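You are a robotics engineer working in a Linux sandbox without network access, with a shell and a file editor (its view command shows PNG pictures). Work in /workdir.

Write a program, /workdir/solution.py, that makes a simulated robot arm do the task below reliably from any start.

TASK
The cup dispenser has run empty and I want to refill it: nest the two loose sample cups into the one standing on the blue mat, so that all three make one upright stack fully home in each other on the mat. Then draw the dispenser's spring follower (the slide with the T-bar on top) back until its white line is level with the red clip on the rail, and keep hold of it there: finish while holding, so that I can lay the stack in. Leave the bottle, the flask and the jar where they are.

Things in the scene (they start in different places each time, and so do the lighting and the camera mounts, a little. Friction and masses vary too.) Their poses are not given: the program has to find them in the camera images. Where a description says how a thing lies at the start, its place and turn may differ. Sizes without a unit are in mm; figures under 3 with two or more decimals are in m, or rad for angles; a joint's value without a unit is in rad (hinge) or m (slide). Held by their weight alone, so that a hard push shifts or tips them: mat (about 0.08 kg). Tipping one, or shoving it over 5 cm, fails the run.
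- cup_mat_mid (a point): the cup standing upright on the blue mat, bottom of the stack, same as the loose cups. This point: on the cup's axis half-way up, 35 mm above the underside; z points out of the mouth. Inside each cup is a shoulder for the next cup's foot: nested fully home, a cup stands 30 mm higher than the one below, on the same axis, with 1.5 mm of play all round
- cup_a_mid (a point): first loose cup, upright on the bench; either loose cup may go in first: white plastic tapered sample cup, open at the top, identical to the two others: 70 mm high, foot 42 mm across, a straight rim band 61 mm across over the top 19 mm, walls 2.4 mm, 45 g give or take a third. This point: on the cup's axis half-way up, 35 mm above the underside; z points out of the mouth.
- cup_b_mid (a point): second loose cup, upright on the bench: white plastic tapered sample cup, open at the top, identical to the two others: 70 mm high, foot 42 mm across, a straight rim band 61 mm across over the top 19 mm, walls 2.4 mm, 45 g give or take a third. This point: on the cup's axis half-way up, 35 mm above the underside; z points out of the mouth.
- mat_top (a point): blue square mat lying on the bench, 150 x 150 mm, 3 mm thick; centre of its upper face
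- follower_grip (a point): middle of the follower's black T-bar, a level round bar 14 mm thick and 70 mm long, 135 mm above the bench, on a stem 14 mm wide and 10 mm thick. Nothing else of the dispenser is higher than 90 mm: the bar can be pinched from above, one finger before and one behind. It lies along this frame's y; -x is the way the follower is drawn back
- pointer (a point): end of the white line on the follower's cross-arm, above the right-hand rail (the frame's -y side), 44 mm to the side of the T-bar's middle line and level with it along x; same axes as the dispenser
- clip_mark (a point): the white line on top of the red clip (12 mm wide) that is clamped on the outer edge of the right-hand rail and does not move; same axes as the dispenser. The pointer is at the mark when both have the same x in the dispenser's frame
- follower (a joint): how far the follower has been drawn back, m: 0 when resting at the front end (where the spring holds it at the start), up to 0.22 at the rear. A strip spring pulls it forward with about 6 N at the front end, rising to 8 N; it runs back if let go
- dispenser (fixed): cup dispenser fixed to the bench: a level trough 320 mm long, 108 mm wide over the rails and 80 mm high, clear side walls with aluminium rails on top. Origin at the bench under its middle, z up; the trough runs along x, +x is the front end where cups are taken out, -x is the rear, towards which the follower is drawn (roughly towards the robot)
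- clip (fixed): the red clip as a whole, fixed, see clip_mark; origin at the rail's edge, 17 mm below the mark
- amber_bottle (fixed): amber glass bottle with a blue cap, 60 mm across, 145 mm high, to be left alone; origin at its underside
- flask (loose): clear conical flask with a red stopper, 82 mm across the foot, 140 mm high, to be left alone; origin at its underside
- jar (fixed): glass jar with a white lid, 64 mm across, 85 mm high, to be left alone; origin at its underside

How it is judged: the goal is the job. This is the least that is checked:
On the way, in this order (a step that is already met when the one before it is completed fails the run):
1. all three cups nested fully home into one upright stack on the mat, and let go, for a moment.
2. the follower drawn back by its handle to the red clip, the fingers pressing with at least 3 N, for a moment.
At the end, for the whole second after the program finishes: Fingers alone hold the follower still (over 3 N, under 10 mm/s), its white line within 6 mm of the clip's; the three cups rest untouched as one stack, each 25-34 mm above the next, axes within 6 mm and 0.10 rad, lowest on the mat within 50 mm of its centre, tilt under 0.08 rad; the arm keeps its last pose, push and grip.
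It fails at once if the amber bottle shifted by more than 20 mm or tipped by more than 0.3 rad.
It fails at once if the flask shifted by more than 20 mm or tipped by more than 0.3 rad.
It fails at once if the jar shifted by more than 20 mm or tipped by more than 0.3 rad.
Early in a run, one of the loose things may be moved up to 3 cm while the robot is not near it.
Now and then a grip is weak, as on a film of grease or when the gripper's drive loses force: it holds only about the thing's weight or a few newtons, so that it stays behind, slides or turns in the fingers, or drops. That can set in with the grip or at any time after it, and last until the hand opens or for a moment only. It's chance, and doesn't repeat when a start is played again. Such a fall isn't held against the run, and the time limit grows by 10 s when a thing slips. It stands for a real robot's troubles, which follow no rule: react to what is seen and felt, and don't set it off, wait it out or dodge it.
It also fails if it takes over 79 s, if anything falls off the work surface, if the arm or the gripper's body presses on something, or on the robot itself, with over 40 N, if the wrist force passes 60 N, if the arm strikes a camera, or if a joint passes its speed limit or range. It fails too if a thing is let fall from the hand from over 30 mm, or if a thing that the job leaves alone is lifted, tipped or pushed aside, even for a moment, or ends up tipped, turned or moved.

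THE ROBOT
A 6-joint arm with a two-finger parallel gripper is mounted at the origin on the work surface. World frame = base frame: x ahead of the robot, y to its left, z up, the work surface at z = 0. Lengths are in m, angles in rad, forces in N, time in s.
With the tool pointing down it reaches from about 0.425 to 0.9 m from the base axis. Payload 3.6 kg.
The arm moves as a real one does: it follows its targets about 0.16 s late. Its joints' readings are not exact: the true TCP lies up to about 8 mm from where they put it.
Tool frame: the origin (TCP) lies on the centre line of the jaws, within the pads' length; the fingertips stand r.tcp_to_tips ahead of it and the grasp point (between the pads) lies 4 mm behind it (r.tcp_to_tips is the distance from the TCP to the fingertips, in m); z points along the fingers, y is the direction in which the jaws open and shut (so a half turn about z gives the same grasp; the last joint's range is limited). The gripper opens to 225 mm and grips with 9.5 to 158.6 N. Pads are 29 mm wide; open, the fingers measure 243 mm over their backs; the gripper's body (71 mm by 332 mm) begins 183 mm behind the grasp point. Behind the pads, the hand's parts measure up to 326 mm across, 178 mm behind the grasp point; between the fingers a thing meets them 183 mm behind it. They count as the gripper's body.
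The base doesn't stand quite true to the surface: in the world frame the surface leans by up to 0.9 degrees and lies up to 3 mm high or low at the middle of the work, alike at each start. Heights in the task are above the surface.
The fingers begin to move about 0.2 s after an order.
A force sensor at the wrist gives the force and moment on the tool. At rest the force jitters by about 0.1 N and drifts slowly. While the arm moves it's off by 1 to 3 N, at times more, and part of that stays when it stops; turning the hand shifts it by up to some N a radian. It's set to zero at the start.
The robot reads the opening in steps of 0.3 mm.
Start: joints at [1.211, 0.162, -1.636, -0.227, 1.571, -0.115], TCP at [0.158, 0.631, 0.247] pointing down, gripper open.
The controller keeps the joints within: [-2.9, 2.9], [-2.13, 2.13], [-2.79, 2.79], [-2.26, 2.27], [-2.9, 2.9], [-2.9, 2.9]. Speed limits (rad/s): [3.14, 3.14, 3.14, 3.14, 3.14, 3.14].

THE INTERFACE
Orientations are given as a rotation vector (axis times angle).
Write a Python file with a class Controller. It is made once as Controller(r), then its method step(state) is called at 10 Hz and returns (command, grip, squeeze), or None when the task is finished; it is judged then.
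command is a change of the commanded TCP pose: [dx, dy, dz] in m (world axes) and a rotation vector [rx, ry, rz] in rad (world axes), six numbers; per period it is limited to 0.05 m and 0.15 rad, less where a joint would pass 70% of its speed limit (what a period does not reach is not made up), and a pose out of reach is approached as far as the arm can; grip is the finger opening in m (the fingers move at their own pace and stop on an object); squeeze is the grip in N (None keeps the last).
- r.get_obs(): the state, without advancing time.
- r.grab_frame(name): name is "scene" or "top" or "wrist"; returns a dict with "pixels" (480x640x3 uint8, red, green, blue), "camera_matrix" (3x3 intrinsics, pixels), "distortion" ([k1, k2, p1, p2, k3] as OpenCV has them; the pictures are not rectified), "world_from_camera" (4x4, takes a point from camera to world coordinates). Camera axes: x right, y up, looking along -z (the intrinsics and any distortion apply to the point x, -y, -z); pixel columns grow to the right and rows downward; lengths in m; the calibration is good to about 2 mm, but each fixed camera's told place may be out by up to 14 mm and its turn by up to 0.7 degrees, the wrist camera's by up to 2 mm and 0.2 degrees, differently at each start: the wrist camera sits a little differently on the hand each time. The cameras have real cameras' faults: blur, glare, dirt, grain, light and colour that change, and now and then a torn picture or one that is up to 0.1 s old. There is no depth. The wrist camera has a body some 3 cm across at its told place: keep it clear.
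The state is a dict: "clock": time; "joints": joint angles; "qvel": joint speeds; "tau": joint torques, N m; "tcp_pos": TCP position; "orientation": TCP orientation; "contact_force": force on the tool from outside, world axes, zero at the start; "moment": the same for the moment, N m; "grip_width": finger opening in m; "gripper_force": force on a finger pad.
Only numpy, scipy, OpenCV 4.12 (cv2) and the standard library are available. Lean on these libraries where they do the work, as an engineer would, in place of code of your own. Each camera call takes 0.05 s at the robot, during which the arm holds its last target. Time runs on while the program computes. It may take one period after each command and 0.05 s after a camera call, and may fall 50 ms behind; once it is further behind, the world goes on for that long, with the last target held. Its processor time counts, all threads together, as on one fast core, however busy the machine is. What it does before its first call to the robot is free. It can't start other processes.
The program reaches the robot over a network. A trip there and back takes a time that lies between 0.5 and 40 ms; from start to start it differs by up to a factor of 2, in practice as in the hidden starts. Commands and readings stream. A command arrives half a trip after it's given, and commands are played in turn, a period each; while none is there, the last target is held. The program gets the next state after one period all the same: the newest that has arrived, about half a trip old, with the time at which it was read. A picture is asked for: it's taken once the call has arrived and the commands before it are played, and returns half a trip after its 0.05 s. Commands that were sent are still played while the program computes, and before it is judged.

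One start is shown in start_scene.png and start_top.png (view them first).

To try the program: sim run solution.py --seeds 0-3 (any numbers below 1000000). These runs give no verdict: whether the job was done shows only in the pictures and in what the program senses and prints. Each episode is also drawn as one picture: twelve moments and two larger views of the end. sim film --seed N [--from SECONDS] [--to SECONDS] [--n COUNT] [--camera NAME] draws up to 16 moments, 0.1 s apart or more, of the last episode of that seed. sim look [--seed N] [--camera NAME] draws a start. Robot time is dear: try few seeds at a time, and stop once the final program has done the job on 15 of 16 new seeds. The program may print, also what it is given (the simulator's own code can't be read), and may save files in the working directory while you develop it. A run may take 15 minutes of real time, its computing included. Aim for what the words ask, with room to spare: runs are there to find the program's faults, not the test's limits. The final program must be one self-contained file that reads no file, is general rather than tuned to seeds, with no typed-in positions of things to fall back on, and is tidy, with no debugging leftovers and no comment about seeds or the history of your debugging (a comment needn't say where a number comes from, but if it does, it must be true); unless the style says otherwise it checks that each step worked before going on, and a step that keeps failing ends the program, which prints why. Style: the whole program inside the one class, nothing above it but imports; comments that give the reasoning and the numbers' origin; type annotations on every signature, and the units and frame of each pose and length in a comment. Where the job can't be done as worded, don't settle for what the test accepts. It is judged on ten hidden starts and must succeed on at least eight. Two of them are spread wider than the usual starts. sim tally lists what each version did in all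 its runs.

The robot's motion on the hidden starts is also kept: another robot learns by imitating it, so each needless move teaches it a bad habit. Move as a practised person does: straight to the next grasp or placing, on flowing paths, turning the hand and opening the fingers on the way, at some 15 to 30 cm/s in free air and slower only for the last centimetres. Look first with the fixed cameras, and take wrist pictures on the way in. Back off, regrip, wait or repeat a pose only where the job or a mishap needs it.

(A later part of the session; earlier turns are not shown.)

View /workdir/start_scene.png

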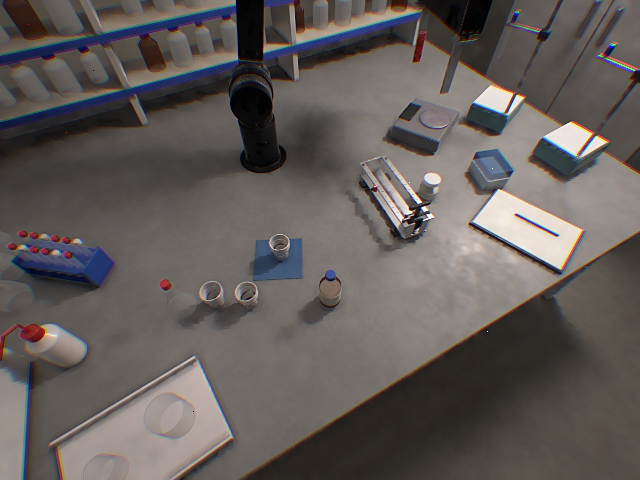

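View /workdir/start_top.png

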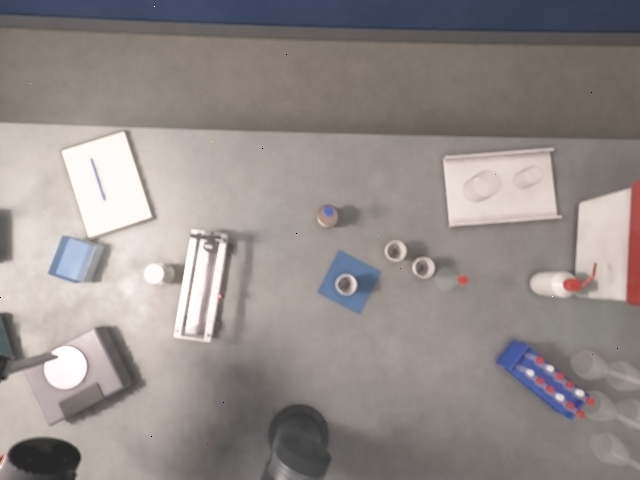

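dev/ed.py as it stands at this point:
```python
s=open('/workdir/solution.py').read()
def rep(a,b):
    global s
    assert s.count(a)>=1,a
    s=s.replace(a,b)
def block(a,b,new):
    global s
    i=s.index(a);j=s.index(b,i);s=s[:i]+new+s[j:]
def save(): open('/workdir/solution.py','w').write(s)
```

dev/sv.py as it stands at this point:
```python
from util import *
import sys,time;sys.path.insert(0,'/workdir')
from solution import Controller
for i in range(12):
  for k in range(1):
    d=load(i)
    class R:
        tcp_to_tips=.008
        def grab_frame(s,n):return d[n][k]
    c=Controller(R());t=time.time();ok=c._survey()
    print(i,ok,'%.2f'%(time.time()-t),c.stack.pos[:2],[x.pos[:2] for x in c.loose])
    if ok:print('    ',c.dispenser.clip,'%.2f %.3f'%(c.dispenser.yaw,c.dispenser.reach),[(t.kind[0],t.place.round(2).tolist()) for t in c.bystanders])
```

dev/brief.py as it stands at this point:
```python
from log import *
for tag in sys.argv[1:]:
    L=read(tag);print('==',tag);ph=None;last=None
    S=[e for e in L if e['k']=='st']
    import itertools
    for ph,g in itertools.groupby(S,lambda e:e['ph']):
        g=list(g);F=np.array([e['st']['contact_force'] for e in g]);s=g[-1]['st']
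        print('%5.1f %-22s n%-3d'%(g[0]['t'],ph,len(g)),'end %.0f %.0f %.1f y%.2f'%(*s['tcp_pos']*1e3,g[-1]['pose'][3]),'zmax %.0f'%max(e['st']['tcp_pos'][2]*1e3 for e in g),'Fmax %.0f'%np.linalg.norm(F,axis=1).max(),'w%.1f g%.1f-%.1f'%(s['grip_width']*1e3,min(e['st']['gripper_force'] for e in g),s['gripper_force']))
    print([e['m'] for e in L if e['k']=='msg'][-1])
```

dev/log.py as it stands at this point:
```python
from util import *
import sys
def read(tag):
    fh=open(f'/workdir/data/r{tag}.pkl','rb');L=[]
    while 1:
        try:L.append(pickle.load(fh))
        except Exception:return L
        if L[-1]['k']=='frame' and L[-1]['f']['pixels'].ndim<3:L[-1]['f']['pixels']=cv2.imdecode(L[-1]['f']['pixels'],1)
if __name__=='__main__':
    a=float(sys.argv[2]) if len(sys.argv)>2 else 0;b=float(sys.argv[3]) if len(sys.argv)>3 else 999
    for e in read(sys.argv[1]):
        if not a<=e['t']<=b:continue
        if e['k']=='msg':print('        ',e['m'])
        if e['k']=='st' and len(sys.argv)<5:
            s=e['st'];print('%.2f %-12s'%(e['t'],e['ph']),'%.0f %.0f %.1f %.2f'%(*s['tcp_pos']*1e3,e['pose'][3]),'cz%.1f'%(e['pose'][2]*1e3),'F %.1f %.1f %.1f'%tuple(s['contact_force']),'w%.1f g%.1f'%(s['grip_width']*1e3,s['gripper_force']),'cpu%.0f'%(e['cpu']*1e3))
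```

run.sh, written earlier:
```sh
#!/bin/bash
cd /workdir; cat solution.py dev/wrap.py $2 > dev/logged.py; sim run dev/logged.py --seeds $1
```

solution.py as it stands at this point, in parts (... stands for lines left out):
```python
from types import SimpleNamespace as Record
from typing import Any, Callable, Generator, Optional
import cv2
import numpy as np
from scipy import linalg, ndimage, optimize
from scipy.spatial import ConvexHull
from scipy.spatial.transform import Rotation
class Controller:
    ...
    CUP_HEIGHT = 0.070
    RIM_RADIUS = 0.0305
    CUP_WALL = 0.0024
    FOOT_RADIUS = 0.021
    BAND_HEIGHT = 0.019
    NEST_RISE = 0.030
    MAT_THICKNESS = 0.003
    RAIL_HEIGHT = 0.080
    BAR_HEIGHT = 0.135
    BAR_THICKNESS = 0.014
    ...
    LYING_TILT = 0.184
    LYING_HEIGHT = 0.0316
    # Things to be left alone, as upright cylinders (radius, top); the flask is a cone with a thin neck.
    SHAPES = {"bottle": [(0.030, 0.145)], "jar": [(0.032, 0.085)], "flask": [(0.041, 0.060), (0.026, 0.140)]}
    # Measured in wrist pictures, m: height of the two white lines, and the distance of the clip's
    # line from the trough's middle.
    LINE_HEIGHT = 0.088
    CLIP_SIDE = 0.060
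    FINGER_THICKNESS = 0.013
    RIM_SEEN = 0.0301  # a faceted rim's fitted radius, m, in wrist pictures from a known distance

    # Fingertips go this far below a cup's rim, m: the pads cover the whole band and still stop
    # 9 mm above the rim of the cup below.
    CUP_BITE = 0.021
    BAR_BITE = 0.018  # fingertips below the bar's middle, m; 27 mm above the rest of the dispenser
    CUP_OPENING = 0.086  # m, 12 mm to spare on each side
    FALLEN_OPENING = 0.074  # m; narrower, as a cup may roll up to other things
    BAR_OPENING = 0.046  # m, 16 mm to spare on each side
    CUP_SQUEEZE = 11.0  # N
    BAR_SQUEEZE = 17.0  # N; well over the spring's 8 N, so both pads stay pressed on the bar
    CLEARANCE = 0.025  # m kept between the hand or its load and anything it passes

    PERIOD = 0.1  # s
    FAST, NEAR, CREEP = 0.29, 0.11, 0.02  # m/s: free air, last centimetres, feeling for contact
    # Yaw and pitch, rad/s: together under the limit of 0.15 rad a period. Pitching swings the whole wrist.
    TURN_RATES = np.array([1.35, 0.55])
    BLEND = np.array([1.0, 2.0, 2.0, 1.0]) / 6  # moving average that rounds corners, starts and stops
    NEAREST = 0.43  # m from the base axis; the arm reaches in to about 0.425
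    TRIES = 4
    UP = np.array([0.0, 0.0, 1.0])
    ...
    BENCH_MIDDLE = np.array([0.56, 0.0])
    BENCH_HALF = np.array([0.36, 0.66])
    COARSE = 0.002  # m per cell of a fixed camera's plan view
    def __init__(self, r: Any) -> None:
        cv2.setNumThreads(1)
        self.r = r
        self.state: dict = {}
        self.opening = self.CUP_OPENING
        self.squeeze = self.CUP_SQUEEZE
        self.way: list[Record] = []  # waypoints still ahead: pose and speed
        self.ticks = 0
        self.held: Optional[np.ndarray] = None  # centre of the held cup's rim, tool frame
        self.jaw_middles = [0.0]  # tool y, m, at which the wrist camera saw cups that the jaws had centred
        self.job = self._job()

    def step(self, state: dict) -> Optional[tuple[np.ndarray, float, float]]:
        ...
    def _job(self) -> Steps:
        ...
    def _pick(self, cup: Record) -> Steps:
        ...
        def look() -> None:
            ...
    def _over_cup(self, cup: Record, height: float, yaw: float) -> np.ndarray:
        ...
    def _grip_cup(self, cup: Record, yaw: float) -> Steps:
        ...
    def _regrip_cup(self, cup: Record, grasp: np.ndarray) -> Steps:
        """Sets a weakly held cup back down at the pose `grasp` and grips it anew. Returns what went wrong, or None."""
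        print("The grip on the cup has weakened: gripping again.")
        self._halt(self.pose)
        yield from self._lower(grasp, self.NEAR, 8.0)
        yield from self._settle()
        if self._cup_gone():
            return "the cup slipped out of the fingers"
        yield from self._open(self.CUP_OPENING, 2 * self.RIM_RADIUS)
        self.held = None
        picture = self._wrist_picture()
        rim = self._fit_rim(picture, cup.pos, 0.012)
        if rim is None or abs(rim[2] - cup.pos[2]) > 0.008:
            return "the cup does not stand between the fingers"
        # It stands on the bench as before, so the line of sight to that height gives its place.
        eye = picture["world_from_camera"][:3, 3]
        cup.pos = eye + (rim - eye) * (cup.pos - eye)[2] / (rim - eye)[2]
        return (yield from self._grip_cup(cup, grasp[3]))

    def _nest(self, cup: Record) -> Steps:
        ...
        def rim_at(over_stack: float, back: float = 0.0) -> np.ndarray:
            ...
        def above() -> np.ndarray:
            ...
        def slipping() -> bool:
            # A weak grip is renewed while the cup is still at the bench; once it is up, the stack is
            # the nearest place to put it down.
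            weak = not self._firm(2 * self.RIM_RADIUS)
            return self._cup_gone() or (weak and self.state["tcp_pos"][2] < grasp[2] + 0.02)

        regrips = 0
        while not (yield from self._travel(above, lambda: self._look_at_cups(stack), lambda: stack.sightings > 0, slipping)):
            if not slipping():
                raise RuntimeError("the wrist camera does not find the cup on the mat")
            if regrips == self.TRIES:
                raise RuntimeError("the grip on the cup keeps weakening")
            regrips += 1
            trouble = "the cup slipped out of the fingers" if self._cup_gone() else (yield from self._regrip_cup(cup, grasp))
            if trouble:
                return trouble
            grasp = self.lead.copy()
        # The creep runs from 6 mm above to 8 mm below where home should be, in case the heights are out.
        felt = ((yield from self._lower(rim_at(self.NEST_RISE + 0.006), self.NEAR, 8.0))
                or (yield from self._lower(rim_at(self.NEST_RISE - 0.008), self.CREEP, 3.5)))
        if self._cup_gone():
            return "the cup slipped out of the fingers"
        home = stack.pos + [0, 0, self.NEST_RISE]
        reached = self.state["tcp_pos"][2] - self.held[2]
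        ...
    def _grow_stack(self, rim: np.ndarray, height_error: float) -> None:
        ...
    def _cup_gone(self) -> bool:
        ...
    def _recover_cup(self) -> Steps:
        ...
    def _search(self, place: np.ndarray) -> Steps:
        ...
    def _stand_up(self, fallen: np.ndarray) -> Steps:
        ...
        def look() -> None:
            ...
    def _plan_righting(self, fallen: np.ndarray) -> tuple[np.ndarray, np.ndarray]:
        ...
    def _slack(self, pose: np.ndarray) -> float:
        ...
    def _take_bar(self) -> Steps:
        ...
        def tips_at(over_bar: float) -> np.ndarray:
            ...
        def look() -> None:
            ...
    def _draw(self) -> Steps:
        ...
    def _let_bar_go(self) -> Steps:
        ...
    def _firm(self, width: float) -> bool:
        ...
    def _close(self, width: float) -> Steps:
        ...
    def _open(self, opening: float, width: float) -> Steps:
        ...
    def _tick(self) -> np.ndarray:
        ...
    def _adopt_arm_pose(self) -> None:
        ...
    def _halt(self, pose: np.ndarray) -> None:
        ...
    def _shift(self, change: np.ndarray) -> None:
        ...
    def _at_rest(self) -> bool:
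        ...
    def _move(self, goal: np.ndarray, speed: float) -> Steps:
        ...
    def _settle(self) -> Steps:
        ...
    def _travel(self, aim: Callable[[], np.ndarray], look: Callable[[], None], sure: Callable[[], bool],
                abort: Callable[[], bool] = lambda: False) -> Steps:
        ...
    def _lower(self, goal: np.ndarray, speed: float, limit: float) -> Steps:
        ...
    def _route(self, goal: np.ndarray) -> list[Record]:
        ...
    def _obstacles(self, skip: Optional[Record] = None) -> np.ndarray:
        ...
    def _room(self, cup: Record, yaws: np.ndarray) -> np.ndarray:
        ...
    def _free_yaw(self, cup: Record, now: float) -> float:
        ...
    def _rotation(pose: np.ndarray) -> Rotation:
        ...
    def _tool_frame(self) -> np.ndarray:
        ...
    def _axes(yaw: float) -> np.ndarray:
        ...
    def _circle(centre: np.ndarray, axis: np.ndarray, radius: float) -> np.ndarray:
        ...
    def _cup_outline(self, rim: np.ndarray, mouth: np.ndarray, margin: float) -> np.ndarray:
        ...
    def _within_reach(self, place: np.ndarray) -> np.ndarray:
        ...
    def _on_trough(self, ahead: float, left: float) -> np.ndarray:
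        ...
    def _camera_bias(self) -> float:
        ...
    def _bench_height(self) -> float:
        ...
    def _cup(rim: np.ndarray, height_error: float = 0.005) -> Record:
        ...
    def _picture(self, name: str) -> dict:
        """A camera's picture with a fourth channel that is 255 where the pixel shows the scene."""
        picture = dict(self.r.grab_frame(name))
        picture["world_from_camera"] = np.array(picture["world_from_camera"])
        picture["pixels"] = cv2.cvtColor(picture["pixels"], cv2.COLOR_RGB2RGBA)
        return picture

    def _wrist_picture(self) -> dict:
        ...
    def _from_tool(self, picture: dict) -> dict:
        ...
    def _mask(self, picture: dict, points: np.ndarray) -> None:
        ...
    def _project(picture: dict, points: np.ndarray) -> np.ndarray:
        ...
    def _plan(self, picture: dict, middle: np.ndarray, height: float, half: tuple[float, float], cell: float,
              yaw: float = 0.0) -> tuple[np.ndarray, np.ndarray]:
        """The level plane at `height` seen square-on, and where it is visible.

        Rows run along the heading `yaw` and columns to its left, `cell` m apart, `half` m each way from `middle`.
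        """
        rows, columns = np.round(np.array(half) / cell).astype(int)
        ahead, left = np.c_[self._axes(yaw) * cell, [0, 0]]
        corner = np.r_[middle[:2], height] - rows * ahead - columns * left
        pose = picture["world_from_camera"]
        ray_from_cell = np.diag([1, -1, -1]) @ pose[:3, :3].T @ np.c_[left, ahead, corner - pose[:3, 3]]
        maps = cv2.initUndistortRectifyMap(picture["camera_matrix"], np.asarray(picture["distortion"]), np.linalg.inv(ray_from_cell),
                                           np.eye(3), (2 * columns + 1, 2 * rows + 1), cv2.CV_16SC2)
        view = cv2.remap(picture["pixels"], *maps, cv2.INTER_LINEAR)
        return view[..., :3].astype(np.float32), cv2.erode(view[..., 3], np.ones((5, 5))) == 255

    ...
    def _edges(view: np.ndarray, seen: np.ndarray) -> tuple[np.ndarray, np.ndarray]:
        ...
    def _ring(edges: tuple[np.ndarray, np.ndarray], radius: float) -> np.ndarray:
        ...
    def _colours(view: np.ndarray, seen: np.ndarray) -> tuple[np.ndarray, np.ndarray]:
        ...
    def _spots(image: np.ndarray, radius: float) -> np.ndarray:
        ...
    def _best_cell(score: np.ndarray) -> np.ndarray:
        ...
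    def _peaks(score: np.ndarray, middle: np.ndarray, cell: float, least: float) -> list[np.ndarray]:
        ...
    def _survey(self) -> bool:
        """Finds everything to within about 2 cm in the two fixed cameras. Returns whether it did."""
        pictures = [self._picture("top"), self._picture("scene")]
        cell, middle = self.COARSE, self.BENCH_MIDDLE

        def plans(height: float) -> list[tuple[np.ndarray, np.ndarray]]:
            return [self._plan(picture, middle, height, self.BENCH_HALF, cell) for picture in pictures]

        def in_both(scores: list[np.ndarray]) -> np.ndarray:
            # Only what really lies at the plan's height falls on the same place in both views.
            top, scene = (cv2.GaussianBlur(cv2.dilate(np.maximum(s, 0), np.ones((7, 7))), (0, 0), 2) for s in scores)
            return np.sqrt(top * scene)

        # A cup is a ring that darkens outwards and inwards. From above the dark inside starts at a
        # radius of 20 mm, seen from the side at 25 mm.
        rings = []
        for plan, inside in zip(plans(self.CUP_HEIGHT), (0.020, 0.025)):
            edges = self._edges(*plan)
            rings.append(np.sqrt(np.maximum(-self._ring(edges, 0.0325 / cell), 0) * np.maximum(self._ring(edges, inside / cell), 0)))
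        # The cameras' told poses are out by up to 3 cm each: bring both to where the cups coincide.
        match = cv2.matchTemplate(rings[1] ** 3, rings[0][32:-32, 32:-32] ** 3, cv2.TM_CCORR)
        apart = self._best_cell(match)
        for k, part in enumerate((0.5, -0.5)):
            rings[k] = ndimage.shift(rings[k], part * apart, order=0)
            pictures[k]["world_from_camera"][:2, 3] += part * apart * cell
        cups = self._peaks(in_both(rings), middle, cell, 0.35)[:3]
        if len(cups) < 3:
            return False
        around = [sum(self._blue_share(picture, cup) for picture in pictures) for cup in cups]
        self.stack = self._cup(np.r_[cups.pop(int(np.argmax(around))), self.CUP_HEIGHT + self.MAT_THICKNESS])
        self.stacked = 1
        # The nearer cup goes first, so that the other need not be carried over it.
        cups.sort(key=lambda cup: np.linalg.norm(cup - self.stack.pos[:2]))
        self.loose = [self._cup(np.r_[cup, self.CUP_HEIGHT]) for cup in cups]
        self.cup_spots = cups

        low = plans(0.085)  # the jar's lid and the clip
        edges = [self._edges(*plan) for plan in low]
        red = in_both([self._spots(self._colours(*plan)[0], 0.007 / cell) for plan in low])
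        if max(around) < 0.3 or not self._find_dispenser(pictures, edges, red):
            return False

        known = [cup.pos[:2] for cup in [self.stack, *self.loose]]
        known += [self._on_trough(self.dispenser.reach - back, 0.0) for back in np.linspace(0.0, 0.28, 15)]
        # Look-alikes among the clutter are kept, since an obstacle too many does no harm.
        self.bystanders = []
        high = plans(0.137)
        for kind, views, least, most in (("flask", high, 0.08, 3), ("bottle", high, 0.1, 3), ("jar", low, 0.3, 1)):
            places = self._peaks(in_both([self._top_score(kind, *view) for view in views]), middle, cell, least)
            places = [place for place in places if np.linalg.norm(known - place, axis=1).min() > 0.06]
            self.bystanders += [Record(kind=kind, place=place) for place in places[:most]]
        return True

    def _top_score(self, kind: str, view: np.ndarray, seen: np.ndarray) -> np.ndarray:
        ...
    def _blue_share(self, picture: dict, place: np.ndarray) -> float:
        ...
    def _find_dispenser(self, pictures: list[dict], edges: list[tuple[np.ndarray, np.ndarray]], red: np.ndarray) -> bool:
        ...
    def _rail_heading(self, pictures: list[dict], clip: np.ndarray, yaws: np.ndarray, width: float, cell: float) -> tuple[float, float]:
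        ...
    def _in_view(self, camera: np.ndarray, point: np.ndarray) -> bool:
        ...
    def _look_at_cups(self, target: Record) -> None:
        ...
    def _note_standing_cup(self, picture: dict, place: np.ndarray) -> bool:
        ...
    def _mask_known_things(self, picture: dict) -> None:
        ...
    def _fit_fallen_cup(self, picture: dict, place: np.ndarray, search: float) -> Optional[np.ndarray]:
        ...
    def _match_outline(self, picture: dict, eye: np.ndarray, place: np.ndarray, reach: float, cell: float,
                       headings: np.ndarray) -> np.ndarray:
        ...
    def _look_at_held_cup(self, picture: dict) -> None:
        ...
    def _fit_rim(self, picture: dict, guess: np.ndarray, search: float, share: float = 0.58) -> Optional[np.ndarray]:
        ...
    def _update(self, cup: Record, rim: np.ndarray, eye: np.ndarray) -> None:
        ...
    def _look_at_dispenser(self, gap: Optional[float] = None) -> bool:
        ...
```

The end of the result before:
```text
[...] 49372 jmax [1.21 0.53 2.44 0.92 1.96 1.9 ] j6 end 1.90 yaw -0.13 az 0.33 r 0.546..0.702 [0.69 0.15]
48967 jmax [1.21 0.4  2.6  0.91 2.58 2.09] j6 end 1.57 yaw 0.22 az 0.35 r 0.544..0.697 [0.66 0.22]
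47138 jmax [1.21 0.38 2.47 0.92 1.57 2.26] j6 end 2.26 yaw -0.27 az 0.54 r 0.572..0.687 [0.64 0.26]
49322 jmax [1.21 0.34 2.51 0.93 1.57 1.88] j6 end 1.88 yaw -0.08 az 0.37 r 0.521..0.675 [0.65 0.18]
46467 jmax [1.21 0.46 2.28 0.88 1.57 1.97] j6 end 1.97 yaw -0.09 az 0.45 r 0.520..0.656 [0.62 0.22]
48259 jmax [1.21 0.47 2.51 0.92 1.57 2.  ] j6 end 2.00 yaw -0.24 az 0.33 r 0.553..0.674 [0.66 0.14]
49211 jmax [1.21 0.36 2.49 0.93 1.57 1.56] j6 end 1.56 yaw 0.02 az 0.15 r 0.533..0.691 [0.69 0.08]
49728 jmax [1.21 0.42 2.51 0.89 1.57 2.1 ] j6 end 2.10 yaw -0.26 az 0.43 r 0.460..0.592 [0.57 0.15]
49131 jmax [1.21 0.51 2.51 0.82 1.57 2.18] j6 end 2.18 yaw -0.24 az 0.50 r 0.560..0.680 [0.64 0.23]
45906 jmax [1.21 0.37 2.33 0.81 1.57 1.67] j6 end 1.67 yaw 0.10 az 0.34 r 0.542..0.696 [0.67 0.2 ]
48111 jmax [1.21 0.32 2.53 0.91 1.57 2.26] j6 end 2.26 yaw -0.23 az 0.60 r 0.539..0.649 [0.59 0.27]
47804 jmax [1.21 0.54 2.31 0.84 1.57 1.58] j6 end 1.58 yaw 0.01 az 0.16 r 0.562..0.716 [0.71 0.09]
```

```bash
cd /workdir/dev && cat > e2.py <<'E'
from ed import *
rep('''    RIM_SEEN = 0.0301  # a faceted rim's fitted radius, m, in wrist pictures from a known distance
''','''    # Radius that the fit finds on the faceted rim, m; set so that a height taken from the rim's
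    # apparent size agrees with triangulation and touch.
    RIM_SEEN = 0.0301
''')
rep('''    CUP_SQUEEZE = 11.0  # N
''','''    CUP_SQUEEZE = 11.0  # N; 18 times the heaviest cup's weight, yet light, so that a cup can give as it lands
''')
block('''        self.way: list[Record] = []''','''        self.job = self._job()''','''        self.free_force = np.zeros(3)  # the wrist sensor's last reading out of contact
        self.tool_from_camera = np.eye(4)

        # The path: a lead point runs along the waypoints and the commanded pose follows its trail.
        self.way: list[Record] = []  # waypoints still ahead: pose and speed
        self.lead, self.pose = np.zeros(5), np.zeros(5)
        self.trail = np.zeros((len(self.BLEND), 5))
        self.attitude = Rotation.identity()  # commanded world-from-tool rotation
        self.ticks = 0

        # The scene, filled in by the survey and refined by the wrist camera.
        self.stack = Record()  # its top cup, as made by _cup
        self.stacked = 1
        self.loose: list[Record] = []  # in the order in which they are taken
        self.cup_spots: list[np.ndarray] = []  # x, y where the loose cups stood
        self.bystanders: list[Record] = []  # kind, and place as x, y
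        self.dispenser = Record()  # clip as x, y; yaw of its x axis; more in _look_at_dispenser
        self.bar_at_rest = np.zeros(5)  # pose in which the T-bar was taken
        self.held: Optional[np.ndarray] = None  # centre of the held cup's rim, tool frame
        self.jaw_middles = [0.0]  # tool y, m, at which the wrist camera saw cups that the jaws had centred
''')
rep('''        self.stacked = 1
        # The nearer''','''        # The nearer''')
rep('''        # The cameras' told poses are out by up to 3 cm each: bring both to where the cups coincide.
''','''        # 14 mm and 0.7 degrees put each view out by up to 3 cm: shift both to where the cups coincide.
''')
save()
E
python3 e2.py; cd ..; awk 'length>120{print FILENAME":"NR": "length}' solution.py; grep -n -i "dbg\|seed\|debug\|todo" solution.py; python3 -m pyflakes solution.py 2>&1 | head; python3 - <<'E'
import ast
t=ast.parse(open('/workdir/solution.py').read())
for n in ast.walk(t):
    if isinstance(n,ast.FunctionDef):
        if n.returns is None or any(a.annotation is None and a.arg!='self' for a in n.args.args): print('unannotated',n.name)
src=open('/workdir/solution.py').read()
c=t.body[-1]
for n in c.body:
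    nm=n.name if isinstance(n,ast.FunctionDef) else n.targets[0].id if isinstance(n,ast.Assign) and isinstance(n.targets[0],ast.Name) else None
    if nm and 'self.'+nm not in src: print('unused',nm)
E
```

```text
solution.py:212: 125
solution.py:218: 125
solution.py:281: 121
solution.py:299: 122
solution.py:312: 122
solution.py:361: 123
solution.py:362: 129
solution.py:379: 126
solution.py:539: 124
solution.py:657: 122
solution.py:690: 123
solution.py:754: 131
solution.py:768: 133
solution.py:797: 126
solution.py:837: 133
solution.py:883: 121
solution.py:902: 123
solution.py:907: 136
solution.py:929: 127
solution.py:952: 123
solution.py:956: 122
solution.py:1018: 125
solution.py:1072: 132
solution.py:1126: 124
unused Steps
unused __init__
unused step
```

```bash
cd /workdir; awk 'length>120{print NR": "$0}' solution.py
```

```text
212:         while not (yield from self._travel(above, lambda: self._look_at_cups(stack), lambda: stack.sightings > 0, slipping)):
218:             trouble = "the cup slipped out of the fingers" if self._cup_gone() else (yield from self._regrip_cup(cup, grasp))
281:         """Looks for a lost cup around `place` (x, y). Returns its x, y and heading if it lies on its side, else None."""
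299:         """Takes a fallen cup (x, y of its band's middle, heading of its mouth) and sets it on its foot, still gripped."""
312:         if not (yield from self._travel(lambda: np.r_[fallen[:2], bench + 0.14, grasp[3], 0.0], look, lambda: seen >= 2)):
361:         body = [[x, y, z] for x in (-0.036, 0.036) for y in np.linspace(-0.166, 0.166, 11) for z in (-0.178, -0.22, -0.27)]
362:         fingers = [[0.0, y, z] for y in np.array([-1, 1]) * (self.FALLEN_OPENING / 2 + 0.01) for z in np.linspace(0.0, -0.16, 7)]
379:         forearm = np.arctan2(out, up) + np.arccos(np.clip((0.345 ** 2 + stretch ** 2 - 0.429 ** 2) / (0.69 * stretch), -1, 1))
539:         return not self.way and np.ptp(self.trail[:, :3], axis=0).max() < 0.0005 and np.abs(self.state["qvel"]).max() < 0.02
657:         cost = 0.3 * turning + np.maximum(turning - 0.7 * trip, 0.0) + 200 * np.maximum(0.03 - self._room(cup, yaws), 0.0)
690:         """The circles that end a cup's band and taper, `margin` m oversize, from its rim's centre and the way it opens."""
754:         pixels, _ = cv2.projectPoints(local, np.zeros(3), np.zeros(3), picture["camera_matrix"], np.asarray(picture["distortion"]))
768:         maps = cv2.initUndistortRectifyMap(picture["camera_matrix"], np.asarray(picture["distortion"]), np.linalg.inv(ray_from_cell),
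797:         return np.maximum(red - green - np.abs(green - blue), 0) * scale, np.maximum(blue - np.maximum(red, green), 0) * scale
837:             rings.append(np.sqrt(np.maximum(-self._ring(edges, 0.0325 / cell), 0) * np.maximum(self._ring(edges, inside / cell), 0)))
883:     def _find_dispenser(self, pictures: list[dict], edges: list[tuple[np.ndarray, np.ndarray]], red: np.ndarray) -> bool:
902:         views = [self._plan(p, self._on_trough(0.14, 0.0), self.BAR_HEIGHT, (0.10, 0.026), cell, yaw)[0] for p in pictures]
907:     def _rail_heading(self, pictures: list[dict], clip: np.ndarray, yaws: np.ndarray, width: float, cell: float) -> tuple[float, float]:
929:         if self.held is None and not any(self._in_view(self._tool_frame() @ self.tool_from_camera, cup.pos) for cup in wanted):
952:         """Looks for one more cup in the stack or standing within 24 cm of `place` (x, y). Returns whether there is one."""
956:             rim = self._fit_rim(picture, guess, 0.02, 0.7) if self._in_view(picture["world_from_camera"], guess) else None
1018:         rim = self._fit_rim(dict(picture, world_from_camera=upright @ self.tool_from_camera), self.held * [1, -1, -1], 0.009)
1072:         if len(good) < max(26, share * np.sum(samples[:, len(offsets) // 2, 3] == 255)) or np.linalg.eigvalsh(good.T @ good)[0] < 3:
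1126:         score = (shade - np.maximum(np.roll(shade, 8), np.roll(shade, -8))) * ndimage.minimum_filter1d(seen.all(axis=1), 21)
```

```bash
cd /workdir/dev && cat > e3.py <<'E'
from ed import *
rep('''        while not (yield from self._travel(above, lambda: self._look_at_cups(stack), lambda: stack.sightings > 0, slipping)):
''','''        while not (yield from self._travel(above, lambda: self._look_at_cups(stack),
                                           lambda: stack.sightings > 0, slipping)):
''')
rep('''            regrips += 1
            trouble = "the cup slipped out of the fingers" if self._cup_gone() else (yield from self._regrip_cup(cup, grasp))
''','''            if self._cup_gone():
                return "the cup slipped out of the fingers"
            regrips += 1
            trouble = yield from self._regrip_cup(cup, grasp)
''')
rep('Looks for a lost cup around `place` (x, y). Returns its x, y and heading if it lies on its side, else None.','Looks for a lost cup around `place` (x, y). Returns its x, y and heading if it has fallen, else None.')
rep('Takes a fallen cup (x, y of its band\'s middle, heading of its mouth) and sets it on its foot, still gripped.','Sets a fallen cup (x, y of its band\'s middle, heading of its mouth) on its foot, and keeps hold.')
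rep('''        if not (yield from self._travel(lambda: np.r_[fallen[:2], bench + 0.14, grasp[3], 0.0], look, lambda: seen >= 2)):
''','''        if not (yield from self._travel(lambda: np.r_[fallen[:2], bench + 0.14, grasp[3], 0.0], look,
                                        lambda: seen >= 2)):
''')
rep('''        body = [[x, y, z] for x in (-0.036, 0.036) for y in np.linspace(-0.166, 0.166, 11) for z in (-0.178, -0.22, -0.27)]
        fingers = [[0.0, y, z] for y in np.array([-1, 1]) * (self.FALLEN_OPENING / 2 + 0.01) for z in np.linspace(0.0, -0.16, 7)]
''','''        # Points on the hand, tool frame, from the gripper's given sizes.
        body = [[x, y, z] for x in (-0.036, 0.036) for y in np.linspace(-0.166, 0.166, 11)
                for z in (-0.178, -0.22, -0.27)]
        fingers = [[0.0, side * (self.FALLEN_OPENING / 2 + 0.01), z] for side in (-1, 1)
                   for z in np.linspace(0.0, -0.16, 7)]
''')
rep('''        forearm = np.arctan2(out, up) + np.arccos(np.clip((0.345 ** 2 + stretch ** 2 - 0.429 ** 2) / (0.69 * stretch), -1, 1))
''','''        cosine = (0.345 ** 2 + stretch ** 2 - 0.429 ** 2) / (2 * 0.345 * stretch)
        forearm = np.arctan2(out, up) + np.arccos(np.clip(cosine, -1, 1))
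''')
rep('''        return not self.way and np.ptp(self.trail[:, :3], axis=0).max() < 0.0005 and np.abs(self.state["qvel"]).max() < 0.02
''','''        commanded_still = not self.way and np.ptp(self.trail[:, :3], axis=0).max() < 0.0005
        return commanded_still and np.abs(self.state["qvel"]).max() < 0.02
''')
rep('''        cost = 0.3 * turning + np.maximum(turning - 0.7 * trip, 0.0) + 200 * np.maximum(0.03 - self._room(cup, yaws), 0.0)
''','''        cost = 0.3 * turning + np.maximum(turning - 0.7 * trip, 0.0)
        cost += 200 * np.maximum(0.03 - self._room(cup, yaws), 0.0)
''')
rep("The circles that end a cup's band and taper, `margin` m oversize, from its rim's centre and the way it opens.","The circles that end a cup's band and taper, `margin` m oversize, from its rim's centre and its axis.")
rep('''picture["camera_matrix"], np.asarray(picture["distortion"]))
        return pixels''','''picture["camera_matrix"], picture["distortion"])
        return pixels''')
rep('''        maps = cv2.initUndistortRectifyMap(picture["camera_matrix"], np.asarray(picture["distortion"]), np.linalg.inv(ray_from_cell),
''','''        maps = cv2.initUndistortRectifyMap(picture["camera_matrix"], picture["distortion"], np.linalg.inv(ray_from_cell),
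''')
rep('''        picture["world_from_camera"] = np.array(picture["world_from_camera"])
''','''        for key in ("world_from_camera", "distortion"):
            picture[key] = np.array(picture[key])
''')
rep('''np.linalg.inv(ray_from_cell),
                                           np.eye(3), (2 * columns + 1, 2 * rows + 1), cv2.CV_16SC2)''','''
                                           np.linalg.inv(ray_from_cell), np.eye(3),
                                           (2 * columns + 1, 2 * rows + 1), cv2.CV_16SC2)''')
rep('picture["distortion"], \n','picture["distortion"],\n')
rep('''        return np.maximum(red - green - np.abs(green - blue), 0) * scale, np.maximum(blue - np.maximum(red, green), 0) * scale
''','''        redness, blueness = red - green - np.abs(green - blue), blue - np.maximum(red, green)
        return np.maximum(redness, 0) * scale, np.maximum(blueness, 0) * scale
''')
rep('''            rings.append(np.sqrt(np.maximum(-self._ring(edges, 0.0325 / cell), 0) * np.maximum(self._ring(edges, inside / cell), 0)))
''','''            outer, inner = -self._ring(edges, 0.0325 / cell), self._ring(edges, inside / cell)
            rings.append(np.sqrt(np.maximum(outer, 0) * np.maximum(inner, 0)))
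''')
rep('''edges: list[tuple[np.ndarray, np.ndarray]], red: np.ndarray) -> bool:''','''edges: list[tuple[np.ndarray, np.ndarray]],
                        red: np.ndarray) -> bool:''')
rep('''        views = [self._plan(p, self._on_trough(0.14, 0.0), self.BAR_HEIGHT, (0.10, 0.026), cell, yaw)[0] for p in pictures]
''','''        views = [self._plan(picture, self._on_trough(0.14, 0.0), self.BAR_HEIGHT, (0.10, 0.026), cell, yaw)[0]
                 for picture in pictures]
''')
rep('''yaws: np.ndarray, width: float, cell: float) -> tuple[float, float]:''','''yaws: np.ndarray, width: float,
                      cell: float) -> tuple[float, float]:''')
rep('''        if self.held is None and not any(self._in_view(self._tool_frame() @ self.tool_from_camera, cup.pos) for cup in wanted):
''','''        camera = self._tool_frame() @ self.tool_from_camera
        if self.held is None and not any(self._in_view(camera, cup.pos) for cup in wanted):
''')
rep("Looks for one more cup in the stack or standing within 24 cm of `place` (x, y). Returns whether there is one.","Notes one more cup, in the stack or standing within 24 cm of `place` (x, y). Returns whether it did.")
rep('''            rim = self._fit_rim(picture, guess, 0.02, 0.7) if self._in_view(picture["world_from_camera"], guess) else None
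''','''            in_view = self._in_view(picture["world_from_camera"], guess)
            rim = self._fit_rim(picture, guess, 0.02, 0.7) if in_view else None
''')
rep('''        rim = self._fit_rim(dict(picture, world_from_camera=upright @ self.tool_from_camera), self.held * [1, -1, -1], 0.009)
''','''        from_hand = dict(picture, world_from_camera=upright @ self.tool_from_camera)
        rim = self._fit_rim(from_hand, self.held * [1, -1, -1], 0.009)
''')
rep('''        if len(good) < max(26, share * np.sum(samples[:, len(offsets) // 2, 3] == 255)) or np.linalg''','''        visible = np.sum(samples[:, len(offsets) // 2, 3] == 255)
        if len(good) < max(26, share * visible) or np.linalg''')
rep('''        score = (shade - np.maximum(np.roll(shade, 8), np.roll(shade, -8))) * ndimage.minimum_filter1d(seen.all(axis=1), 21)
''','''        score = shade - np.maximum(np.roll(shade, 8), np.roll(shade, -8))
        score *= ndimage.minimum_filter1d(seen.all(axis=1), 21)
''')
save()
E
python3 e3.py; cat > lost.py <<'E'

_B3=Controller
class Controller(_B3):
    """feigns one failed draw"""
    once=0
    def _draw(s):
        o=yield from _B3._draw(s)
        if not s.once: s.once=1;return 'feigned'
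        return o
E
cat drop.py lost.py > both.py; awk 'length>120' ../solution.py; python3 sv.py | tail -14; ./run.sh 25 dev/both.py
```

```text
5 True 0.34 [ 0.542 -0.012] [array([ 0.552, -0.234]), array([ 0.406, -0.348])]
     [0.442 0.194] -0.13 0.164 [('f', [0.59, 0.38]), ('b', [0.72, -0.11]), ('b', [0.3, -0.59]), ('b', [0.24, -0.66]), ('j', [0.46, -0.42])]
6 True 0.34 [ 0.566 -0.082] [array([ 0.544, -0.242]), array([ 0.618, -0.326])]
     [0.404 0.146] -0.06 0.130 [('f', [0.52, 0.37]), ('b', [0.81, -0.03]), ('b', [0.31, -0.6]), ('j', [0.41, -0.44])]
7 True 0.36 [ 0.536 -0.018] [array([ 0.48 , -0.188]), array([ 0.56, -0.42])]
     [0.51  0.112] -0.17 0.158 [('f', [0.44, -0.51]), ('f', [0.21, -0.66]), ('f', [0.27, -0.66]), ('b', [0.71, -0.1]), ('b', [0.3, -0.59]), ('b', [0.24, -0.66]), ('j', [0.41, 0.41])]
8 True 0.35 [ 0.418 -0.248] [array([ 0.608, -0.314]), array([ 0.57 , -0.412])]
     [0.53  0.198] 0.17 0.140 [('f', [0.49, -0.48]), ('b', [0.76, -0.17]), ('b', [0.31, -0.6]), ('b', [0.31, -0.63]), ('j', [0.48, 0.39])]
9 True 0.34 [ 0.47  -0.236] [array([ 0.622, -0.286]), array([ 0.538, -0.404])]
     [0.47  0.166] 0.18 0.146 [('f', [0.55, -0.54]), ('f', [0.27, -0.66]), ('f', [0.22, -0.66]), ('b', [0.71, -0.18]), ('b', [0.31, -0.58]), ('b', [0.24, -0.66]), ('j', [0.53, 0.47])]
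10 True 0.26 [ 0.564 -0.076] [array([ 0.532, -0.366]), array([ 0.394, -0.326])]
     [0.542 0.094] -0.21 0.150 [('f', [0.27, -0.66]), ('f', [0.21, -0.66]), ('f', [0.59, 0.41]), ('b', [0.71, -0.19]), ('b', [0.3, -0.58]), ('b', [0.24, -0.66]), ('j', [0.46, -0.47])]
11 True 0.45 [ 0.448 -0.07 ] [array([ 0.554, -0.236]), array([ 0.654, -0.244])]
     [0.396 0.17 ] -0.27 0.162 [('f', [0.41, 0.51]), ('b', [0.68, 0.0]), ('b', [0.29, -0.6]), ('j', [0.49, -0.5])]
seed 25: ran (50.41 s, 0.64 s of it while the program computed)
  peaks (forces smoothed over 0.04 s; joint_speed as a share of its limit): {'wrist_N': 23.33, 'joint_speed': 0.51}
  printed:
    tag 46486
    The grip on the cup has weakened: gripping again.
    Trying again: the cup slipped out of the fingers.
    The cup has fallen over: standing it up.
    Trying again: feigned.
    Done: the cups are stacked and the follower is held at the clip.
seed 25 drawn, picture: /workdir/pics/film_52_25.png
1 run
```

```bash
cd /workdir/dev && python3 brief.py 46486; python3 log.py 46486 5 9
```

View /workdir/pics/film_52_25.png

```text
== 46486
  0.0 pick/travel            n40  end 598 -290 116.0 y0.66 zmax 246 Fmax 4 w86.1 g0.0-0.0
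  4.6 pick/grip_cup/lower    n5   end 618 -323 98.7 y0.66 zmax 113 Fmax 4 w86.1 g0.0-0.0
  5.1 pick/grip_cup/close    n7   end 619 -319 57.3 y0.66 zmax 89 Fmax 2 w65.8 g0.0-0.0
  5.8 nest/travel            n2   end 619 -319 57.3 y0.66 zmax 57 Fmax 2 w60.3 g11.0-11.0
  6.0 nest/regrip_cup/lower  n2   end 616 -316 58.6 y0.66 zmax 59 Fmax 2 w59.5 g1.3-1.3
  6.2 nest/regrip_cup/settle n5   end 619 -318 59.3 y0.66 zmax 61 Fmax 2 w59.5 g1.3-1.3
  6.7 nest/regrip_cup/open   n4   end 619 -318 57.2 y0.66 zmax 58 Fmax 1 w66.6 g0.0-0.0
  7.1 nest/regrip_cup/grip_cup/lower n1   end 619 -318 57.1 y0.66 zmax 57 Fmax 1 w79.5 g0.0-0.0
  7.3 nest/regrip_cup/grip_cup/close n7   end 617 -317 55.4 y0.66 zmax 58 Fmax 1 w65.8 g0.0-0.0
  8.0 nest/travel            n13  end 536 -140 157.0 y0.66 zmax 157 Fmax 4 w65.5 g0.0-0.0
  9.6 nest/lower             n1   end 530 -128 155.8 y0.66 zmax 156 Fmax 1 w66.1 g0.0-0.0
  9.7 recover_cup/move       n4   end 515 -104 156.2 y0.66 zmax 156 Fmax 4 w11.2 g0.0-0.0
 10.1 recover_cup/search/settle n5   end 518 -104 200.0 y0.66 zmax 200 Fmax 2 w34.0 g0.0-0.0
 10.6 recover_cup/search     n2   end 519 -105 201.6 y0.66 zmax 202 Fmax 1 w70.1 g0.0-0.0
 10.9 recover_cup/search/settle n10  end 476 -149 210.7 y0.66 zmax 211 Fmax 4 w86.1 g0.0-0.0
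 11.9 recover_cup/stand_up/travel n13  end 571 -173 152.7 y-0.68 zmax 211 Fmax 2 w86.1 g0.0-0.0
 13.7 recover_cup/stand_up/move n6   end 609 -177 133.6 y-0.66 zmax 145 Fmax 2 w74.1 g0.0-0.0
 14.6 recover_cup/stand_up/lower n9   end 608 -178 66.2 y-0.66 zmax 130 Fmax 2 w74.1 g0.0-0.0
 15.5 recover_cup/stand_up/close n6   end 607 -177 32.1 y-0.66 zmax 55 Fmax 1 w66.6 g0.0-0.0
 16.1 recover_cup/stand_up/move n10  end 608 -179 129.4 y-0.66 zmax 129 Fmax 5 w61.8 g11.0-11.0
 17.1 recover_cup/stand_up   n31  end 617 -332 140.6 y0.84 zmax 183 Fmax 3 w61.8 g11.0-11.0
 20.2 recover_cup/stand_up/lower n12  end 614 -328 65.7 y0.84 zmax 135 Fmax 3 w61.8 g11.0-11.0
 21.4 recover_cup/settle     n1   end 615 -328 64.6 y0.84 zmax 65 Fmax 9 w61.8 g11.0-11.0
 21.5 recover_cup/open       n3   end 616 -328 64.4 y0.84 zmax 64 Fmax 13 w61.8 g11.0-11.0
 21.8 recover_cup/move       n20  end 612 -329 115.4 y0.84 zmax 119 Fmax 4 w86.1 g0.0-0.0
 23.8 recover_cup/search/settle n6   end 614 -329 118.8 y0.84 zmax 122 Fmax 2 w86.1 g0.0-0.0
 24.4 pick/travel            n2   end 614 -328 116.3 y0.84 zmax 118 Fmax 0 w86.1 g0.0-0.0
 24.7 pick/grip_cup/lower    n5   end 606 -336 96.7 y0.84 zmax 116 Fmax 2 w86.1 g0.0-0.0
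 25.3 pick/grip_cup/close    n7   end 604 -337 57.3 y0.84 zmax 86 Fmax 1 w65.8 g0.0-0.4
 26.0 nest/travel            n13  end 536 -152 157.2 y0.84 zmax 157 Fmax 9 w61.8 g11.0-11.0
 27.6 nest/lower             n14  end 514 -97 89.9 y0.84 zmax 157 Fmax 3 w61.8 g11.0-11.0
 29.0 nest/open              n3   end 516 -97 87.9 y0.84 zmax 88 Fmax 15 w61.8 g11.0-11.0
 29.3 pick/travel            n20  end 362 -379 118.5 y-0.22 zmax 138 Fmax 5 w86.1 g0.0-0.0
 31.6 pick/grip_cup/lower    n5   end 349 -360 98.5 y-0.22 zmax 116 Fmax 2 w86.1 g0.0-0.0
 32.2 pick/grip_cup/close    n7   end 349 -358 56.3 y-0.22 zmax 88 Fmax 1 w65.8 g0.0-0.4
 32.9 nest/travel            n16  end 496 -125 184.0 y-0.22 zmax 184 Fmax 7 w61.8 g11.0-11.0
 34.8 nest/lower             n12  end 517 -94 121.6 y-0.22 zmax 184 Fmax 3 w61.8 g11.0-11.0
 36.0 nest/open              n4   end 516 -94 118.2 y-0.22 zmax 120 Fmax 19 w68.9 g0.0-0.0
 36.4 take_bar/travel        n19  end 615 62 181.3 y-1.64 zmax 182 Fmax 3 w46.0 g0.0-0.0
 38.7 take_bar/lower         n5   end 627 71 168.6 y-1.64 zmax 179 Fmax 4 w46.0 g0.0-0.0
 39.3 take_bar/close         n7   end 624 71 124.7 y-1.64 zmax 158 Fmax 1 w26.0 g0.0-0.0
 40.0 draw/draw              n21  end 454 83 122.6 y-1.64 zmax 125 Fmax 23 w13.7 g13.8-17.0
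 42.2 let_bar_go/move        n16  end 583 74 124.0 y-1.64 zmax 124 Fmax 18 w13.7 g17.0-17.0
 43.9 let_bar_go/settle      n5   end 622 71 124.5 y-1.64 zmax 124 Fmax 14 w13.7 g17.0-17.0
 44.4 let_bar_go/open        n4   end 623 71 124.1 y-1.64 zmax 125 Fmax 14 w21.2 g0.0-0.0
 44.8 let_bar_go/move        n5   end 623 71 133.2 y-1.64 zmax 133 Fmax 2 w46.0 g0.0-0.0
 45.3 take_bar/travel        n2   end 624 71 155.8 y-1.64 zmax 156 Fmax 1 w46.0 g0.0-0.0
 45.5 take_bar/lower         n5   end 627 71 172.0 y-1.64 zmax 175 Fmax 4 w46.0 g0.0-0.0
 46.1 take_bar/close         n7   end 624 71 124.8 y-1.64 zmax 160 Fmax 1 w26.0 g0.0-0.0
 46.8 draw/draw              n21  end 455 83 122.7 y-1.64 zmax 125 Fmax 24 w13.7 g13.8-17.0
 49.0                        n1   end 454 83 122.7 y-1.64 zmax 123 Fmax 18 w13.7 g17.0-17.0
disp True namespace(clip=array([0.45086613, 0.0232351 ]), yaw=-0.07136925649642945, sightings=2, reach=np.float64(0.17250000000000001), gap=np.float64(0.0015), tcp=array([0.45450696, 0.08345826, 0.12265871]))
5.04 pick/grip_cup/lower 618 -323 98.7 0.66 cz69.9 F 0.6 -1.1 3.8 w86.1 g0.0 cpu0
5.14 pick/grip_cup/close 620 -323 89.3 0.66 cz61.9 F -0.3 -0.6 1.6 w86.1 g0.0 cpu0
5.24 pick/grip_cup/close 619 -321 77.4 0.66 cz57.6 F -0.4 0.6 -0.2 w86.1 g0.0 cpu0
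5.34 pick/grip_cup/close 619 -320 67.6 0.66 cz56.4 F -0.1 0.3 -1.4 w86.1 g0.0 cpu0
5.44 pick/grip_cup/close 618 -319 61.2 0.66 cz56.4 F 0.3 0.1 -1.1 w86.1 g0.0 cpu0
5.54 pick/grip_cup/close 618 -319 58.2 0.66 cz56.4 F 0.1 0.1 -0.3 w86.1 g0.0 cpu0
5.64 pick/grip_cup/close 619 -319 57.4 0.66 cz56.4 F 0.0 0.3 0.0 w78.6 g0.0 cpu0
5.74 pick/grip_cup/close 619 -319 57.3 0.66 cz56.4 F 0.2 0.2 0.2 w65.8 g0.0 cpu0
5.84 nest/travel  619 -319 57.3 0.66 cz59.4 F -0.2 0.1 1.3 w60.3 g11.0 cpu0
5.94 nest/travel  619 -319 57.3 0.66 cz68.0 F -0.2 0.1 1.5 w60.3 g11.0 cpu0
6.04 nest/regrip_cup/lower 619 -319 57.2 0.66 cz66.2 F 0.9 -0.3 1.6 w59.5 g2.1 cpu0
6.14 nest/regrip_cup/lower 616 -316 58.6 0.66 cz62.4 F -0.8 1.0 -0.0 w59.5 g1.3 cpu0
6.24 nest/regrip_cup/settle 615 -315 60.8 0.66 cz58.5 F -0.6 0.7 1.2 w59.5 g1.3 cpu0
6.34 nest/regrip_cup/settle 615 -315 60.8 0.66 cz56.5 F -0.4 0.5 -0.4 w59.5 g1.3 cpu0
6.44 nest/regrip_cup/settle 616 -316 61.4 0.66 cz56.4 F -0.1 0.2 1.1 w59.5 g1.3 cpu0
6.54 nest/regrip_cup/settle 618 -317 60.7 0.66 cz56.4 F -0.1 -0.0 0.4 w59.5 g1.3 cpu1
6.64 nest/regrip_cup/settle 619 -318 59.3 0.66 cz56.4 F -0.1 -0.1 0.2 w59.5 g1.3 cpu1
6.74 nest/regrip_cup/open 619 -318 58.3 0.66 cz56.4 F -0.4 0.2 0.4 w59.5 g1.3 cpu0
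6.84 nest/regrip_cup/open 619 -318 57.7 0.66 cz56.4 F -0.4 0.2 0.8 w59.5 g1.3 cpu1
6.94 nest/regrip_cup/open 619 -318 57.4 0.66 cz56.4 F -0.3 0.2 0.6 w59.5 g1.3 cpu0
7.04 nest/regrip_cup/open 619 -318 57.2 0.66 cz56.4 F -0.4 -0.2 0.6 w66.6 g0.0 cpu0
         rim [ 618.4 -319.1   69.4] -> [ 616.8 -317.8   69. ]
7.14 nest/regrip_cup/grip_cup/lower 619 -318 57.1 0.66 cz56.4 F -0.5 0.1 0.8 w79.5 g0.0 cpu18
7.31 nest/regrip_cup/grip_cup/close 619 -318 57.1 0.66 cz56.4 F -0.2 0.3 0.5 w85.8 g0.0 cpu0
7.41 nest/regrip_cup/grip_cup/close 619 -318 57.2 0.66 cz56.4 F -0.4 0.0 0.4 w86.1 g0.0 cpu0
7.51 nest/regrip_cup/grip_cup/close 619 -319 57.3 0.66 cz56.4 F -0.2 0.2 0.5 w86.1 g0.0 cpu0
7.61 nest/regrip_cup/grip_cup/close 619 -319 57.5 0.66 cz56.4 F -0.1 0.1 0.3 w86.1 g0.0 cpu0
7.71 nest/regrip_cup/grip_cup/close 619 -319 57.1 0.66 cz56.4 F 0.0 0.2 0.3 w86.1 g0.0 cpu0
7.81 nest/regrip_cup/grip_cup/close 618 -318 56.0 0.66 cz56.4 F 0.0 0.4 0.0 w78.6 g0.0 cpu0
7.91 nest/regrip_cup/grip_cup/close 617 -317 55.4 0.66 cz56.4 F -0.1 0.1 -0.1 w65.8 g0.0 cpu0
8.01 nest/travel  617 -317 55.2 0.66 cz59.4 F 0.9 -0.3 1.2 w59.5 g11.0 cpu2
8.11 nest/travel  617 -317 55.6 0.66 cz67.9 F -0.3 0.4 -1.0 w59.5 g11.0 cpu0
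         rim [-0.3 -0.  14.2] -> [-0.4  1.3 13.8]
8.21 nest/travel  618 -318 58.4 0.66 cz81.1 F 0.9 -0.4 -0.8 w59.5 g11.0 cpu15
8.37 nest/travel  614 -315 65.7 0.66 cz95.6 F 0.6 -0.3 -3.0 w59.5 g11.0 cpu0
8.47 nest/travel  613 -312 76.3 0.66 cz109.1 F 1.1 -3.3 -1.4 w59.5 g11.0 cpu0
         rim [-0.3  0.7 14.2] -> [-0.4  1.4 13.7]
8.57 nest/travel  609 -301 91.5 0.66 cz122.3 F 1.6 -1.8 -0.1 w59.5 g11.0 cpu16
8.73 nest/travel  598 -275 110.7 0.66 cz135.4 F 1.1 -1.8 -0.1 w59.5 g11.0 cpu0
8.83 nest/travel  590 -258 120.0 0.66 cz145.9 F 0.4 -1.3 -1.4 w59.5 g11.0 cpu0
         rim [-0.3  1.3 14.2] -> [-0.5  1.4 13.3]
         rim [ 516.7 -102.6   73. ] -> [ 516.2 -101.1   72.6]
8.93 nest/travel  580 -236 132.3 0.66 cz151.9 F 0.1 -0.6 0.5 w59.5 g11.0 cpu23
```

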